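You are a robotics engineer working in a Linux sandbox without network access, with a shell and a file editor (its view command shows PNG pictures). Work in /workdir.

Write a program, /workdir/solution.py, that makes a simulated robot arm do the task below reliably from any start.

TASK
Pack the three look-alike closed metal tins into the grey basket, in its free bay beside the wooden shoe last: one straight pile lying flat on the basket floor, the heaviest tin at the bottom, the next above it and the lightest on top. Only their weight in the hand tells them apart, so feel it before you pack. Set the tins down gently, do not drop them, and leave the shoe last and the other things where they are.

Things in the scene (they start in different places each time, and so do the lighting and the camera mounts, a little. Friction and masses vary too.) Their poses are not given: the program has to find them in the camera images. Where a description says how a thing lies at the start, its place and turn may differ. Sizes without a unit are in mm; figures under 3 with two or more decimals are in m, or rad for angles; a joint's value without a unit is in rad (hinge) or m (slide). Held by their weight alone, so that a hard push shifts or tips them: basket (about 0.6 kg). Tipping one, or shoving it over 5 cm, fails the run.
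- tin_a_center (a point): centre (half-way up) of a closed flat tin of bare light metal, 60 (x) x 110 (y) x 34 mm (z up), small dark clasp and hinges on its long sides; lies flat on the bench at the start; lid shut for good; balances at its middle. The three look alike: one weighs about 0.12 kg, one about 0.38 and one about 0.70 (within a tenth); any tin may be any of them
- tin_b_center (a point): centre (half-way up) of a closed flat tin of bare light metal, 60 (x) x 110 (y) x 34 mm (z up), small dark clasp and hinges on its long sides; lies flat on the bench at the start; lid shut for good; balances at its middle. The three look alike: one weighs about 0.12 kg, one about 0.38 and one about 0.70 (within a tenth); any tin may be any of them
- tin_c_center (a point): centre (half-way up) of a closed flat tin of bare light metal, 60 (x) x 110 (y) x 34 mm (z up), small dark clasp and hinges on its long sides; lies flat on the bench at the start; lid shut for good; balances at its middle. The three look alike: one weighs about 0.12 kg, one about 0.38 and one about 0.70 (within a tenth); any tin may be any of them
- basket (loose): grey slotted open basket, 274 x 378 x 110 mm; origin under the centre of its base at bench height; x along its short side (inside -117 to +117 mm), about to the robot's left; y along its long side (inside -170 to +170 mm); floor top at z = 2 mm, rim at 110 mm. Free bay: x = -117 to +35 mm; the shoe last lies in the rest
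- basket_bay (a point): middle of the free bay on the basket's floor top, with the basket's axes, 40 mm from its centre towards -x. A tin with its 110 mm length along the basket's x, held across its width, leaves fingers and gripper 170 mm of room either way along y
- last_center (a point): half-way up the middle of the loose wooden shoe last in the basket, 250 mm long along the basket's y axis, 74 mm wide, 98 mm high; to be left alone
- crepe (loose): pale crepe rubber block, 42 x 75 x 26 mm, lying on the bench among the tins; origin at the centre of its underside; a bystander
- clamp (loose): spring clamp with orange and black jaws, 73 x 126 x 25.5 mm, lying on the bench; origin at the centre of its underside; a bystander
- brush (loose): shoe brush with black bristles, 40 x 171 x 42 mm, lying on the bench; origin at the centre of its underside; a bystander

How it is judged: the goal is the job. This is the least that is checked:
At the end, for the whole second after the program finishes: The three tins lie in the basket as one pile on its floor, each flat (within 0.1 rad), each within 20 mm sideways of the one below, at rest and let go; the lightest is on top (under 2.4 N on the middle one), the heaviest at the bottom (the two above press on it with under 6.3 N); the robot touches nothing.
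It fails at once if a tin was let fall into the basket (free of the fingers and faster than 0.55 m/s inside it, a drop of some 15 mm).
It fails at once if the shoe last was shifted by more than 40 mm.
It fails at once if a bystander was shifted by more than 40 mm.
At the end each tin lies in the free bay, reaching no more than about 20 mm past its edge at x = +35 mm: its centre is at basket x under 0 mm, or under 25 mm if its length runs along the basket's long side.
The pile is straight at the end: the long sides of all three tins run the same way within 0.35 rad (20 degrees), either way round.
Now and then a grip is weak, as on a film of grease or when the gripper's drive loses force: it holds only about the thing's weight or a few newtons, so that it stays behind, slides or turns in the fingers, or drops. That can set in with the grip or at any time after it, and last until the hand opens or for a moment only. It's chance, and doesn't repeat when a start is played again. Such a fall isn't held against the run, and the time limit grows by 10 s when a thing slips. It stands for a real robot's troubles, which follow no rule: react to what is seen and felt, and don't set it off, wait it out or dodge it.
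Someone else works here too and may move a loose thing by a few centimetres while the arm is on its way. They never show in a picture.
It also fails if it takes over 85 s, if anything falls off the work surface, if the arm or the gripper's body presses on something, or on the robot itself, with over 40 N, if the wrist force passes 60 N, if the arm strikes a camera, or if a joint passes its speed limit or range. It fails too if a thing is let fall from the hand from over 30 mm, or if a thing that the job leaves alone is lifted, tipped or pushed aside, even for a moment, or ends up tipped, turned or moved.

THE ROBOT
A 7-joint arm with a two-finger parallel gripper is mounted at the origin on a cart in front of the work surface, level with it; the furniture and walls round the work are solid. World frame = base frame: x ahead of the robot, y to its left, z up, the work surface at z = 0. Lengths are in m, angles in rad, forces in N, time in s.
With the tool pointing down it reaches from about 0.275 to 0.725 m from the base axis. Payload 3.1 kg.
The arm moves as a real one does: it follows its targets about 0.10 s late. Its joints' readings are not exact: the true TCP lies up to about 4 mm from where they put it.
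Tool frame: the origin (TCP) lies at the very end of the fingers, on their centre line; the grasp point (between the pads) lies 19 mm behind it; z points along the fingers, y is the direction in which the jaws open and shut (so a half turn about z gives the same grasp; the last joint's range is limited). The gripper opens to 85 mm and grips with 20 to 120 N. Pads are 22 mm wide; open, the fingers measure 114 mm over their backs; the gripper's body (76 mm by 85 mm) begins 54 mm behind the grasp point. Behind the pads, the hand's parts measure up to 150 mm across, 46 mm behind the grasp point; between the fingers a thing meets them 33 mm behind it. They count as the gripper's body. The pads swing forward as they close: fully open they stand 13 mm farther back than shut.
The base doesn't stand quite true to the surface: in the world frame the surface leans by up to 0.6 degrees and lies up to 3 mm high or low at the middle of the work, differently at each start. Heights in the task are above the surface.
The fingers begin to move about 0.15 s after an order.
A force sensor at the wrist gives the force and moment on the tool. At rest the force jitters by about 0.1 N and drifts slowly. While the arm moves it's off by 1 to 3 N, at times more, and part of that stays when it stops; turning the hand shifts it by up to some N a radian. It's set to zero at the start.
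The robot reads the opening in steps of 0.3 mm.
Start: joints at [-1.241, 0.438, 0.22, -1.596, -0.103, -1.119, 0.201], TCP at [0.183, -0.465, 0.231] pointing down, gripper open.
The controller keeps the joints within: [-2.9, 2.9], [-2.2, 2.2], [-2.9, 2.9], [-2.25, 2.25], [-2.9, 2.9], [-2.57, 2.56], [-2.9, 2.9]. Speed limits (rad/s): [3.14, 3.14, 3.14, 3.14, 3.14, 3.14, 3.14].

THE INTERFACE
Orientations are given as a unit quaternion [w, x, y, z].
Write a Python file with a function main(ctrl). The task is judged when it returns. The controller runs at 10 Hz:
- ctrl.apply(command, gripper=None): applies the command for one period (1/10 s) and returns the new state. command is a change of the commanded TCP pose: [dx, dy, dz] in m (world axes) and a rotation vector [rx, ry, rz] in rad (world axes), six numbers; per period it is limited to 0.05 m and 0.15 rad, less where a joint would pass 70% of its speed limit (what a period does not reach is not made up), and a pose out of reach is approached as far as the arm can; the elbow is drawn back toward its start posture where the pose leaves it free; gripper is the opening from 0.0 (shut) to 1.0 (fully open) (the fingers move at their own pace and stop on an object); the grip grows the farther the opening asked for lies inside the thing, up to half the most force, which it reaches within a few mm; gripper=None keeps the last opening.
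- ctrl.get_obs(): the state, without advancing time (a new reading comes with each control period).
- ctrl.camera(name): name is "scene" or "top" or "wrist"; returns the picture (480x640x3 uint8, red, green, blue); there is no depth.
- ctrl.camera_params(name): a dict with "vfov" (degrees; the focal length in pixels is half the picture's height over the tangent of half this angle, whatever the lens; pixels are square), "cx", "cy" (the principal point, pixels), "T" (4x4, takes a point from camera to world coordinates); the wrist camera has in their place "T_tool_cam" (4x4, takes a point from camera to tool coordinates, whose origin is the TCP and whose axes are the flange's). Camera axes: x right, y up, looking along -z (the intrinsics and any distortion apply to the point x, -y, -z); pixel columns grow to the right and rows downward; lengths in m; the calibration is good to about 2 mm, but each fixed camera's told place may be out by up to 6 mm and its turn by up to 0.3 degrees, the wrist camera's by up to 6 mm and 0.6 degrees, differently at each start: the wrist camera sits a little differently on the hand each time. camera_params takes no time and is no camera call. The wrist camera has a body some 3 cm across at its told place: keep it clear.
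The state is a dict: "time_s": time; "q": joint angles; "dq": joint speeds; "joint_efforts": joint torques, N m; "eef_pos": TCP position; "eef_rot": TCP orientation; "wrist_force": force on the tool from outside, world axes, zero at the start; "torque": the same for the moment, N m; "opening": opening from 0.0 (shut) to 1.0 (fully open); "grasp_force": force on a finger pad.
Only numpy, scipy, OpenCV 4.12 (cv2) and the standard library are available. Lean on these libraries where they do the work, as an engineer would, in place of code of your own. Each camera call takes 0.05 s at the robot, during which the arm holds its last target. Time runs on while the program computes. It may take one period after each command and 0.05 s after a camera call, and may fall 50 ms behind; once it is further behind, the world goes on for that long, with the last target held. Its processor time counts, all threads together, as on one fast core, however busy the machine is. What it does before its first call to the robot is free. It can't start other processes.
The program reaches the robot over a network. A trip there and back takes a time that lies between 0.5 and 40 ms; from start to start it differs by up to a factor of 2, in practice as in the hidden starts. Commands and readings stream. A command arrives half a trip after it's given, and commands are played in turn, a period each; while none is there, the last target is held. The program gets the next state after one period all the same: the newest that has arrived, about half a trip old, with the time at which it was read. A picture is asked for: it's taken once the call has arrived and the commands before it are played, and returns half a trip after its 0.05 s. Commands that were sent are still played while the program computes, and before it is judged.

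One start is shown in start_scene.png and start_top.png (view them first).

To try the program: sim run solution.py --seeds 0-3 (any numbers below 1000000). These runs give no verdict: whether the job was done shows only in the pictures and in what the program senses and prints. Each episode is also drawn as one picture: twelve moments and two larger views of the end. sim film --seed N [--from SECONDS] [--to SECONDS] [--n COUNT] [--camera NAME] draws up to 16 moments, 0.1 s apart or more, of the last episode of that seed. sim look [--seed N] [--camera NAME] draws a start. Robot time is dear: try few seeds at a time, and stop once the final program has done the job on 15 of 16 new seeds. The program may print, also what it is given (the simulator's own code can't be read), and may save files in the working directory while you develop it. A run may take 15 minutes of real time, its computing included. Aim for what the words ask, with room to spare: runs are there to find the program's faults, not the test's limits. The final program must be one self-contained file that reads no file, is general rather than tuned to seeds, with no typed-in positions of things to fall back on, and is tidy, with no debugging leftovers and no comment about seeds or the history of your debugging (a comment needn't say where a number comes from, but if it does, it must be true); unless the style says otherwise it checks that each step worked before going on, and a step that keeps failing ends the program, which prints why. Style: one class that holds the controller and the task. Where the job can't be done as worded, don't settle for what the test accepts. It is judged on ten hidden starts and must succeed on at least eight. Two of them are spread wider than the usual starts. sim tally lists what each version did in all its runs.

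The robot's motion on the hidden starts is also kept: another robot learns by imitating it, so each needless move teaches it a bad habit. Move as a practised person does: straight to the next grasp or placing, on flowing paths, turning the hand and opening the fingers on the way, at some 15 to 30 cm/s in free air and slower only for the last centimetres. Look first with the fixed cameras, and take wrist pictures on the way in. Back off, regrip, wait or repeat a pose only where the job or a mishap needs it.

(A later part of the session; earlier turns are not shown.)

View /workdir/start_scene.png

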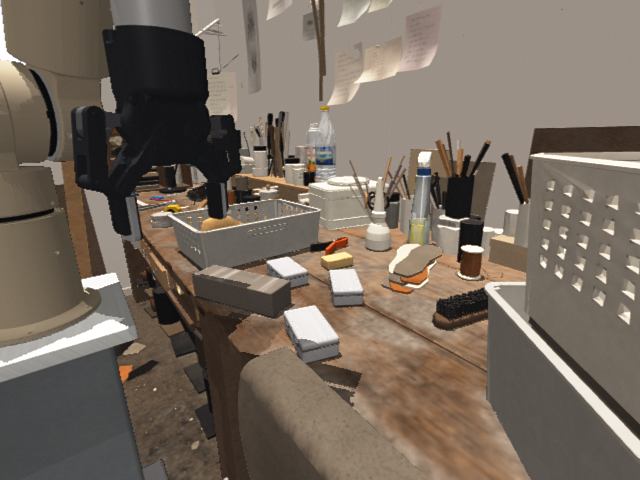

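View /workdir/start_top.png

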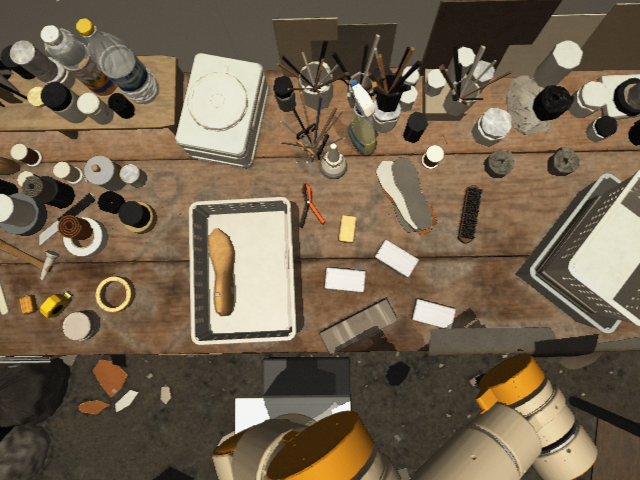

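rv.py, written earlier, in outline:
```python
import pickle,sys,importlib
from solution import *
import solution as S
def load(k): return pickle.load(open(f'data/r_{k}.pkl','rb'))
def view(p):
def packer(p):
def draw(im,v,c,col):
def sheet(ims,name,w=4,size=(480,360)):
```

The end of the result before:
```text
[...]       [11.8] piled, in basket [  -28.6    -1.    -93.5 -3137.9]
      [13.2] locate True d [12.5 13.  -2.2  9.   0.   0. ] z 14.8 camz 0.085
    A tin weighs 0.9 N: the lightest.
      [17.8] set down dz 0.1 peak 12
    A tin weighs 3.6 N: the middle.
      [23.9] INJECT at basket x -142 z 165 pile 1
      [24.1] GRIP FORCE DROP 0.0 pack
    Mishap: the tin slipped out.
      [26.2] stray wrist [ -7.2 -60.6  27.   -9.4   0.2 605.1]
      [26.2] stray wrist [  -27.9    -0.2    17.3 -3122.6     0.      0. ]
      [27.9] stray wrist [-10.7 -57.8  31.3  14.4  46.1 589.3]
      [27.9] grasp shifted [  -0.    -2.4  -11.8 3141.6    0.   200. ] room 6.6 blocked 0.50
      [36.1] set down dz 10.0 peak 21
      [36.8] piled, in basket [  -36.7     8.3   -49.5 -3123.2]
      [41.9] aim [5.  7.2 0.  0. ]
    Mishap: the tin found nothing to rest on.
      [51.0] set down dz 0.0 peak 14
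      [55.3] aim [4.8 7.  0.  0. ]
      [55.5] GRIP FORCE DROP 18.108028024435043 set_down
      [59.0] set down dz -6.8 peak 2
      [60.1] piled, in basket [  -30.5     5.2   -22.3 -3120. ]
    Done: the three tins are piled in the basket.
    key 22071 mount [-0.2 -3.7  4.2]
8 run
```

```bash
cd /workdir; python3 rv.py 4888 17.5 23 t | head -36; cp pics/a.png pics/b.png; python3 rv.py 22071 25 44; cp pics/a.png pics/c.png; python3 rv.py 93138 27 58; python3 -c "
from rv import *
l=load(93138)[0]; trace(l[::2],42.5,47.5); trace(l,56.5,58)"
```

View /workdir/pics/b.png

View /workdir/pics/c.png

View /workdir/pics/a.png

```text
17.56 pick     [ 510.5 -118.8   81.6] e [ -1.7   8.4 -17. ] F [-1.4  1.  -0.3] T [3.2 3.  0.5] op 74.9/75 gf 0
17.66 pick     [ 513.5 -131.1   90.6] e [ -2.9  15.9 -10.6] F [-0.6  0.1  0.5] T [ 4.1  5.1 -0.2] op 74.9/75 gf 0
17.76 pick     [ 517.6 -147.9   94.4] e [-4.3 23.6 -4.1] F [-0.2  0.6  0. ] T [6.5 4.5 1.2] op 74.9/75 gf 0
17.86 pick     [ 522.2 -166.7   95. ] e [-5.  26.3  0.5] F [-0.7  0.4  0.3] T [3.6 1.7 1. ] op 74.9/75 gf 0
17.96 pick     [ 526.8 -185.4   95. ] e [-3.7 25.6  5.2] F [0.3 0.7 1.6] T [-1.3 -3.5  0.8] op 74.9/75 gf 0
18.06 pick     [ 531.4 -204.2   95. ] e [-4.1 25.2  5.4] F [-1.1  0.2 -0.2] T [-0.8  3.3  0.7] op 74.9/75 gf 0
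18.16 pick     [ 536. -223.   95.] e [-4.5 25.2  5. ] F [-1.1  0.5  1.6] T [1.7 1.6 0.3] op 74.9/75 gf 0
18.26 pick     [ 540.6 -241.8   95. ] e [-4.5 25.2  5. ] F [ 0.2  0.6 -0. ] T [ 0.6  1.3 -0.1] op 74.9/75 gf 0
18.36 pick     [ 545.2 -260.5   94.9] e [-4.5 25.   5. ] F [-0.9 -0.1 -0.1] T [1.5 1.3 1.2] op 74.9/75 gf 0
18.46 pick     [ 549.2 -276.9   92.5] e [-4.  22.7  7.3] F [-0.9  0.8 -0.4] T [-0.8  0.5  2.5] op 74.9/75 gf 0
18.56 pick     [ 552.1 -288.5   85. ] e [-2.4 16.7 13.1] F [-0.2 -1.4  0.4] T [-1.7 -0.9  1.7] op 74.9/75 gf 0
18.66 pick     [ 553.5 -294.3   74.8] e [-0.6  9.1 17.1] F [ 0.7 -0.5  1. ] T [-4.8 -2.3  1.4] op 74.9/75 gf 0
18.84 pick     [ 553.8 -296.4   66.3] e [-2.9  3.1 10.7] F [-1.5 -0.1 -0.3] T [ 0.7 10.8  0.6] op 74.9/75 gf 0
18.94 pick     [ 553.7 -297.9   59.4] e [ 1.9  4.4 12.8] F [0.7 1.4 0.7] T [ 5.7 -7.2 -0.1] op 74.9/75 gf 0
19.04 pick     [ 553.7 -298.4   52.7] e [-0.1  1.  10.1] F [ 0.1 -0.4  0.2] T [-0.5  1.  -1. ] op 74.9/75 gf 0
19.14 pick     [ 553.7 -298.4   43.2] e [-2.2 -2.6 11.4] F [-0.4 -0.9 -0.2] T [-1.9  5.  -0.1] op 74.9/75 gf 0
19.24 pick     [ 553.7 -298.4   31.6] e [-1.  -2.  14.4] F [-0.8  0.2  0.6] T [1.6 1.3 0.5] op 74.9/75 gf 0
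19.34 pick     [ 553.7 -298.4   20. ] e [-0.4 -0.8 14.6] F [-0.1  0.2  0.8] T [1.8 0.3 1.2] op 74.9/75 gf 0
19.44 pick     [ 553.7 -298.4   10.5] e [-0.8 -0.2 11.7] F [-0.6 -0.2  0.1] T [ 0.4 -1.4  0.6] op 74.9/75 gf 0
19.54 pick     [ 553.7 -298.4    4.5] e [-0.2 -1.   8.9] F [ 0.  -0.7 30.7] T [75.8 90.3  2.3] op 74.9/75 gf 16
19.64 recover  [ 553.7 -298.4    4.5] e [ 3.9 -5.1  6. ] F [ 6.  -3.8  3.7] T [-27.6 -42.2  -0.2] op 74.9/75 gf 0
19.74 recover  [ 553.7 -298.4    4.5] e [-0.5 -1.7 -0.6] F [-0.8  0.  -1.2] T [-1.3  3.   0.2] op 74.9/75 gf 0
19.84 recover  [ 553.7 -298.4    4.5] e [-0.7 -0.9 -0.4] F [-0.  -0.6  0. ] T [2.1 1.3 1. ] op 74.9/75 gf 0
19.94 pick     [ 553.7 -298.4    5.1] e [-0.7 -0.7 -0.6] F [-0.2 -0.1  0.3] T [0.  0.4 0.7] op 74.9/75 gf 0
20.04 pick     [ 553.7 -298.4    8.9] e [-0.5 -0.6 -4.1] F [-0.4  0.2 -0.3] T [0.9 2.4 1. ] op 74.9/75 gf 0
20.14 pick     [ 553.7 -298.4   17.9] e [ -0.1   0.3 -12.5] F [ 0.4 -0.1 -0.7] T [-1.7 -6.2  0.8] op 74.9/75 gf 0
20.24 pick     [ 553.7 -298.4   32.1] e [ -2.    1.3 -20.4] F [-0.5  0.5 -1. ] T [ 0.6  1.9 -1. ] op 74.9/75 gf 0
20.34 pick     [ 553.7 -298.4   49.5] e [ -1.6  -0.4 -22.4] F [-0.1  0.9 -0.8] T [ 0.6 -0.4  0.3] op 74.9/75 gf 0
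20.44 pick     [ 552.5 -300.1   66. ] e [ -0.1  -0.2 -19.9] F [-1.1 -0.4 -0.4] T [-1.2  2.3  0. ] op 74.9/75 gf 0
20.54 pick     [ 547.8 -306.8   75. ] e [  6.2   7.7 -11. ] F [ 0.5  0.7 -0.3] T [4.8 0.1 1.1] op 74.9/75 gf 0
20.64 pick     [ 544.7 -311.3   74.2] e [7.7 8.6 1.1] F [0.2 0.9 1.2] T [7.8 0.1 0.6] op 74.9/75 gf 0
20.74 pick     [ 544.5 -311.5   68. ] e [2.9 2.  8.4] F [-0.6 -0.7  0.5] T [-2.7 -0.2 -0.3] op 74.9/75 gf 0
20.93 pick     [ 544.9 -311.7   62.7] e [-0.1 -0.8  7.9] F [-0.8  0.5 -0.8] T [ 6.1  4.3 -0.1] op 74.9/75 gf 0
21.02 pick     [ 546.3 -312.1   60.5] e [-1.3 -1.5  5.9] F [-0.4 -0.1  0.8] T [-2.3 -2.1  0.6] op 74.9/75 gf 0
21.12 pick     [ 546.7 -312.3   57.6] e [-4.5 -1.5  3. ] F [-1.   0.  -0.1] T [-0.7  5.9 -0.1] op 74.9/75 gf 0
21.23 pick     [ 546.7 -312.3   52.9] e [-2.8 -1.2  4.8] F [-0.6 -0.4  0.1] T [2.4 0.1 0.9] op 74.9/75 gf 0
42.58 lay_flat [ 517.9 -164.3  100.5] e [ 1.5 21.8 23.7] F [ 0.2 -2.3 -4.3] T [-3.7 -6.8  0.5] op 34.4/20 gf 60
42.78 lay_flat [ 517.8 -181.1   78.5] e [-0.1  4.1 13.3] F [-0.1 -1.2 -5.3] T [-10.4  -7.1   1.5] op 34.4/20 gf 60
42.98 set_down [ 517.8 -181.7   68. ] e [ 0.1 -2.7  8. ] F [-0.4 -0.7 -3.9] T [ 2.7 -0.6 -1. ] op 34.4/20 gf 60
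43.26 set_down [ 517.8 -181.7   51.6] e [-0.6 -0.3  5.3] F [-1.1  0.3 -4.5] T [12.4 13.9 -0.5] op 34.4/20 gf 60
43.46 set_down [ 517.8 -181.7   44.2] e [ 0.5 -0.9  3.3] F [-0.3 -0.5 -3.8] T [ 5.8  0.  -0.9] op 34.4/20 gf 60
43.66 set_down [ 517.8 -181.7   32.5] e [ 1.3 -1.4  6.5] F [ 0.3 -1.  -3.1] T [ 3.6 -5.5  0.1] op 34.4/20 gf 60
43.86 set_down [ 517.8 -181.7   23.5] e [ 0.5 -1.   3.1] F [-0.1 -1.  -4. ] T [ 3.5 -4.2 -0. ] op 34.4/20 gf 60
44.06 set_down [ 517.8 -181.7   23.5] e [ 1.3 -1.6 -1.1] F [-0.2  0.2 10.9] T [28.1 40.1 -9.7] op 33.9/49 gf 57
44.26 set_down [ 517.8 -181.7   23.5] e [ 0.4 -1.  -2.2] F [ 0.2 -0.6  0.5] T [-0.4  1.3 -1.3] op 48.7/49 gf 0
44.46 lay_flat [ 516.8 -183.    25.3] e [ 0.8  0.4 -4.6] F [ 0.5 -0.5 -0.1] T [ 1.1 -2.8  0. ] op 51.5/85 gf 0
44.66 lay_flat [ 512.4 -188.6   32.7] e [ 4.5  2.5 -6.6] F [ 0.7 -0.3  0.3] T [ 1.1 -3.8 -0.5] op 79.2/85 gf 0
44.86 lay_flat [ 508.8 -193.3   39. ] e [ 3.   0.4 -3.5] F [-0.1 -0.5  0.2] T [-0.7  1.2  1. ] op 85.1/85 gf 0
45.06 lay_flat [ 508.3 -193.9   39.7] e [ 1.2 -1.4 -0.7] F [ 0.3 -0.8  0. ] T [-0.7  0.3  0.4] op 85.1/85 gf 0
45.26 lay_flat [ 507.6 -193.2   39.7] e [ 1.4 -1.4 -1.1] F [ 0.4 -0.3  0. ] T [ 0.  -1.8  0.7] op 85.1/85 gf 0
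45.46 lay_flat [ 503.8 -189.7   39.7] e [ 1.3 -3.7 -1. ] F [ 0.2 -0.9 -0.2] T [-1.1 -0.2  0.6] op 85.1/85 gf 0
45.66 lay_flat [ 498.  -184.4   39.7] e [ 3.4 -5.8 -0.9] F [ 0.8 -0.9  0.1] T [-1.6 -1.6 -0.7] op 85.1/85 gf 0
45.86 lay_flat [ 492.1 -179.    39.7] e [ 3.9 -4.8 -0.7] F [ 0.6 -0.2 -0.5] T [0.9 0.8 1. ] op 85.1/85 gf 0
46.06 lay_flat [ 486.2 -173.6   39.7] e [ 4.2 -4.2 -0.7] F [ 0.5 -0.9  0.1] T [ 2.4 -0.2 -0.5] op 85.1/85 gf 0
46.26 lay_flat [ 480.3 -168.2   39.7] e [ 4.3 -4.2 -0.7] F [ 0.6 -1.2 -0.3] T [-8.5 -9.4  0.5] op 85.1/85 gf 0
46.46 lay_flat [ 474.4 -162.8   39.7] e [ 4.2 -4.1 -0.7] F [ 1.2 -0.8 -0.7] T [-8.6 -8.3 -0.3] op 85.1/85 gf 0
46.66 lay_flat [ 468.6 -157.5   39.7] e [ 4.1 -4.  -0.8] F [ 0.4 -1.3 -0.6] T [-7.4 -7.4 -0.6] op 85.1/85 gf 0
46.86 lay_flat [ 464.8 -154.    39.7] e [ 2.6 -2.6 -0.7] F [ 0.6 -0.9 -0.8] T [-5.8 -7.7  0.2] op 85.1/85 gf 0
47.06 lay_flat [ 464.1 -153.3   39.7] e [ 1.1 -1.2 -0.7] F [ 0.9 -0.6 -0.6] T [-5.9 -9.4  0.3] op 85.1/85 gf 0
47.26 pick     [ 464.1 -153.3   45.1] e [ 1.2 -1.2 -5.5] F [ 0.5 -0.3 -0.4] T [0.8 1.  1.3] op 85.1/85 gf 0
47.46 pick     [ 465.8 -154.8   67.6] e [ -3.4   0.4 -15.3] F [-0.8 -1.2 -0.2] T [-3.   2.8 -0.7] op 82.6/75 gf 0
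56.58 pick     [ 484.2 -171.6   14.4] e [ 0.9 -1.3 -0.6] F [0.7 0.7 4. ] T [10.2 -7.2  0.2] op 33.1/20 gf 60
56.67 lay_flat [ 484.2 -171.6   15. ] e [ 0.9 -1.3 -1.2] F [1.3 0.7 3.8] T [ 10.4 -16.8  -2.3] op 33.1/20 gf 60
56.77 lay_flat [ 484.2 -171.6   19. ] e [ 0.9 -1.3 -5.2] F [0.9 0.7 4. ] T [  9.8 -15.9  -0.2] op 33.1/20 gf 60
56.88 lay_flat [ 484.2 -171.6   28.3] e [ -0.9  -0.7 -14.2] F [ 1.6 -0.8 -4.6] T [ -3.4 -17.8   0.9] op 33.1/20 gf 60
56.98 lay_flat [ 484.2 -171.6   42.5] e [ -3.7  -0.6 -20.4] F [ 1.1 -1.3 -4. ] T [-7.9 -9.6  0.4] op 33.1/20 gf 60
57.08 lay_flat [ 484.3 -171.8   59.2] e [ -2.    0.8 -21.6] F [ 0.4  1.  -4.1] T [ 4.7 -0.1 -0.1] op 33.1/20 gf 60
57.17 lay_flat [ 486.  -176.6   73.2] e [ -1.6   5.6 -17.9] F [ 0.2 -0.1 -3.7] T [ 5.8  2.6 -0. ] op 33.1/20 gf 60
57.27 lay_flat [ 489.5 -186.3   78.7] e [-3.2 11.4 -8.5] F [-0.7  0.2 -2.6] T [ 9.5 11.2  0.8] op 33.1/20 gf 60
57.38 lay_flat [ 491.7 -192.2   73.2] e [-1.   9.1  4.4] F [-0.2 -0.6 -3. ] T [-0.4  2.8  0.9] op 33.1/20 gf 60
57.48 lay_flat [ 491.9 -192.7   58.9] e [ 2.8  0.7 18.2] F [ 2.1 -1.2 -0.2] T [-16.3 -24.4   0.6] op 33.1/20 gf 60
57.58 lay_flat [ 491.9 -192.7   41. ] e [ 2.3 -0.9 21.4] F [-0.7 -0.6 -3. ] T [-6.  11.6  0.9] op 33.1/20 gf 60
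57.67 lay_flat [ 491.9 -192.7   23. ] e [ 4.1  0.2 20.7] F [ 0.9  1.  -4. ] T [ 6.5 -7.   1.1] op 33.1/20 gf 60
57.77 lay_flat [ 491.9 -192.7    5.2] e [ 1.9 -2.1 19.9] F [-0.2 -0.1 -4.3] T [-6.4  5.1 -0.5] op 33.1/20 gf 60
```

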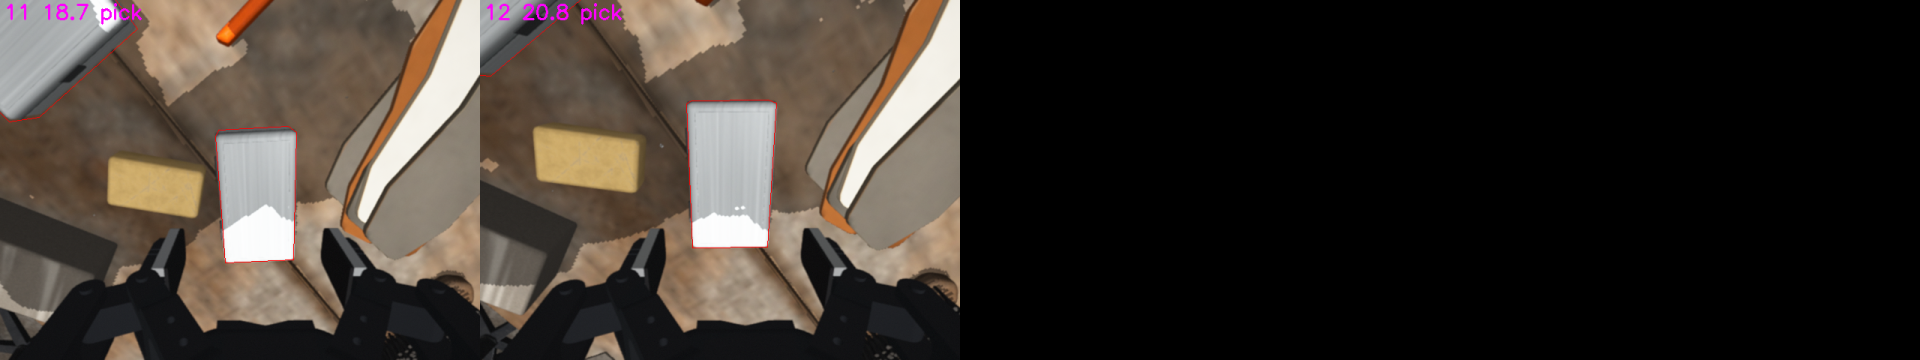

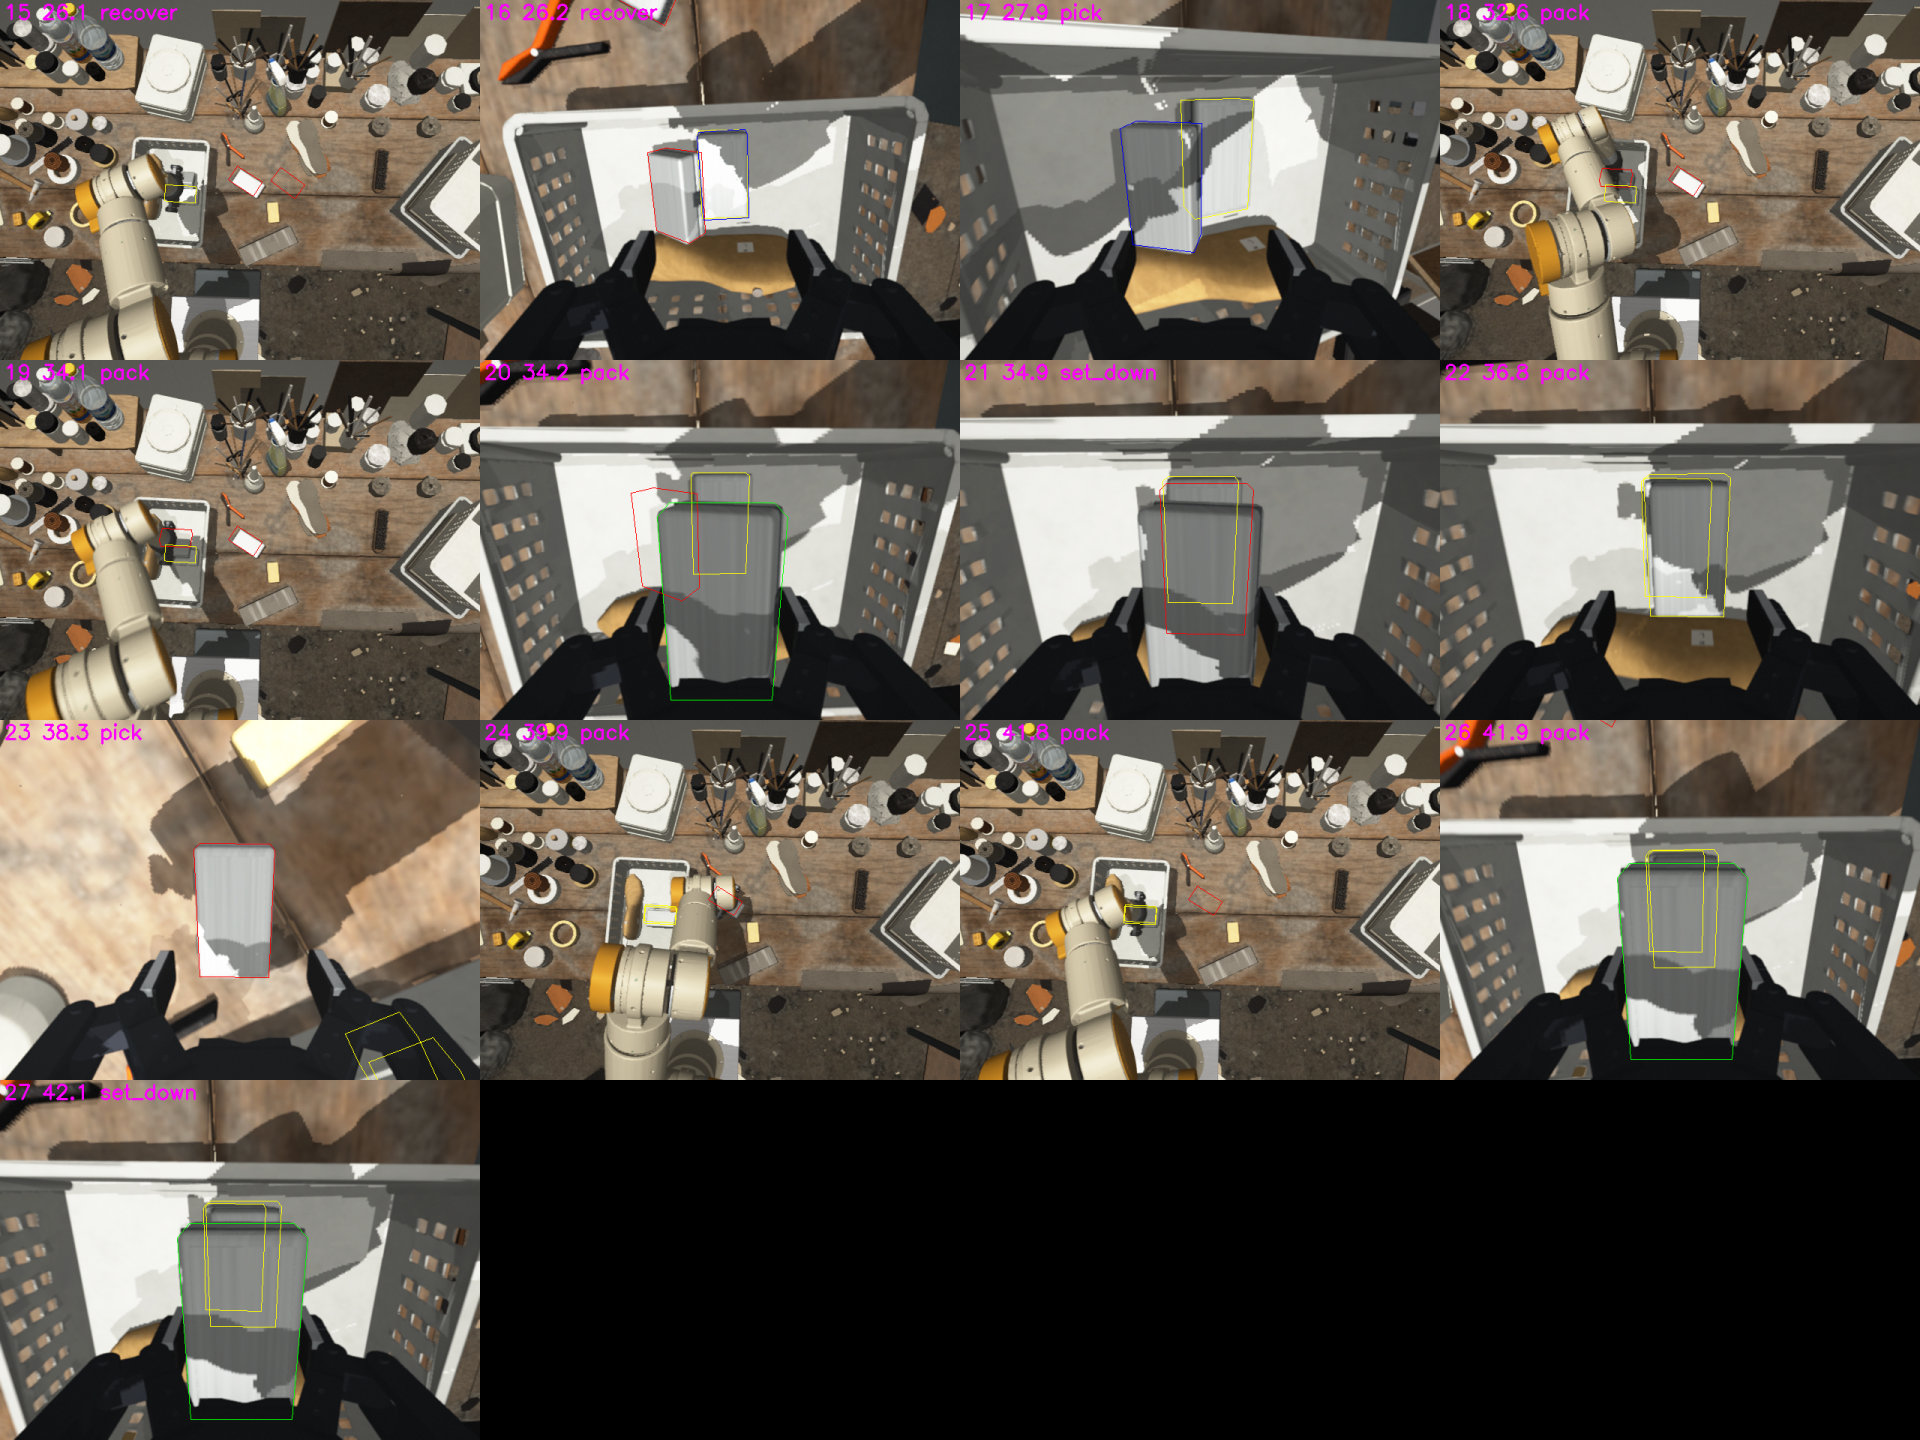

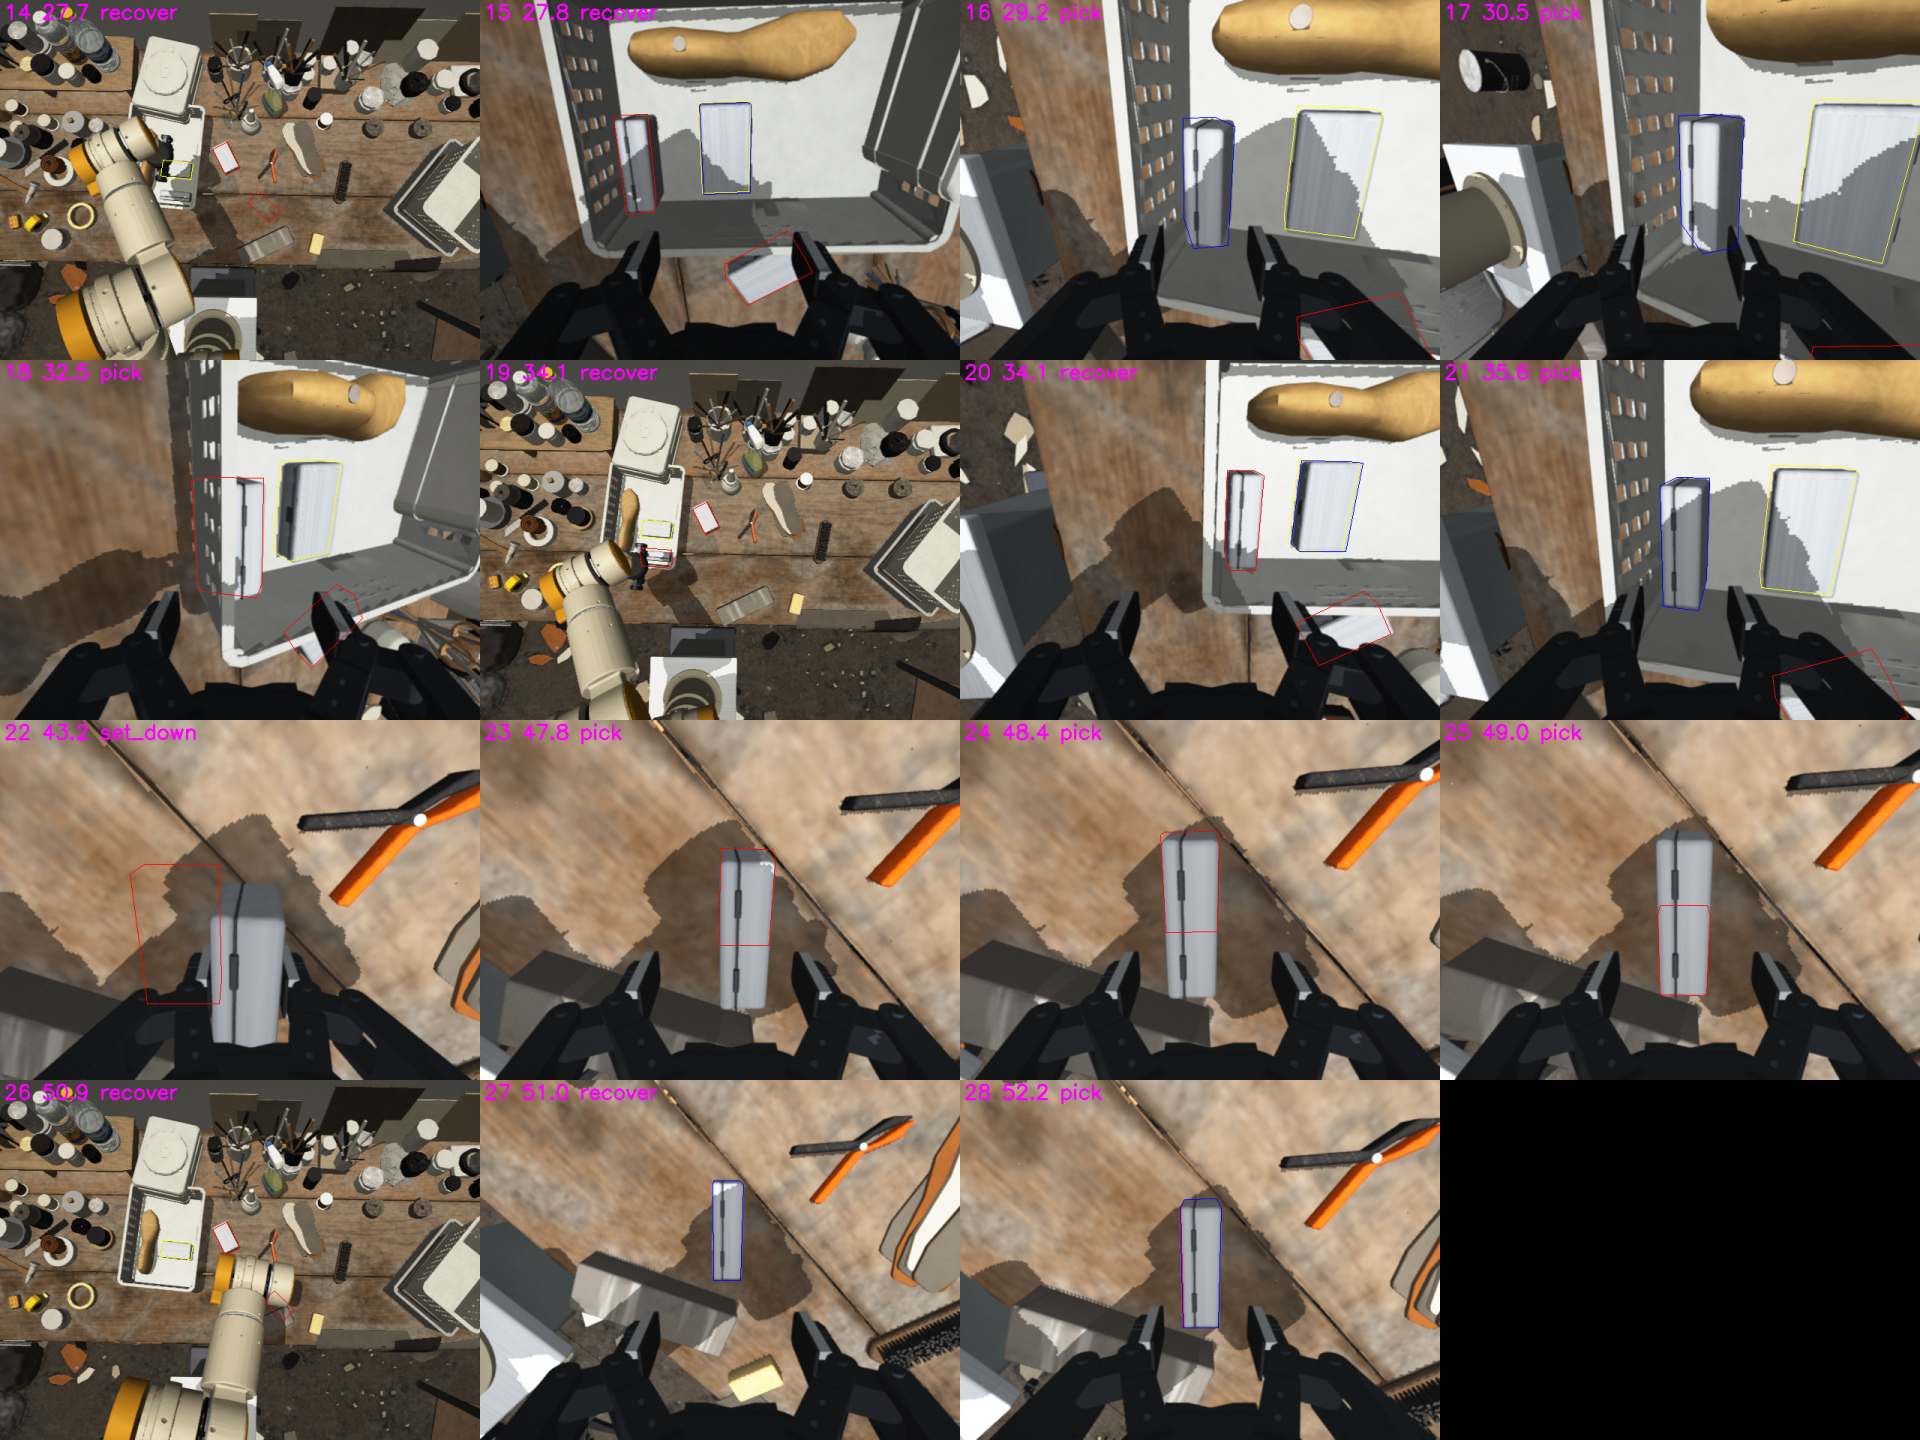

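```bash
cd /workdir; cat > t19.py <<'E'
from rv import *
import glob
np.set_printoptions(precision=2)
log,pics=load(4888); p=pics[11]; v=view(p)
for xy in ((200,250),(260,250),(100,300),(450,130),(260,80)): print(p['im'][xy[1],xy[0]],v.blue[xy[1],xy[0]],v.green[xy[1],xy[0]])
ims=[cv2.resize(pics[1]['im'][150:330,250:490],(640,480))]
allp=[p for f in sorted(glob.glob('data/r_*.pkl')) for p in pickle.load(open(f,'rb'))[1][2:12] if p['tag']=='pick' and p['tin_tint'].get('wrist') is not None] if 0 else []
for f in sorted(glob.glob('data/r_*.pkl'))[::2]:
    P=[p for p in pickle.load(open(f,'rb'))[1] if p['tag']=='pick' and 'wrist' in p.get('tin_tint',{})]
    if P: allp.append(P[0])
for q in [p]+allp[:18]:
    v=view(q); y=(v.green-v.blue)/np.maximum(1-v.blue,.15); t=q['tin_tint']['wrist']; b,g=v.blue/t[0],v.green/t[1]
    y=(g-b); im=np.dstack([np.clip(y/.4,0,1)*255]*3).astype(np.uint8); im[y>.22]=[255,255,0]; im[(y>.18)&(y<=.22)]=[255,0,0]; ims.append(im)
sheet(ims,'a',5,(384,288))
E
python3 t19.py
```

View /workdir/pics/a.png

```text
[206 174 114] 0.5570386 0.8417438
[205 173 109] 0.5316497 0.8358353
[88 76 66] 0.75663865 0.8744724
[112  92  75] 0.67777526 0.8290663
[174 151 127] 0.7385682 0.868942
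```

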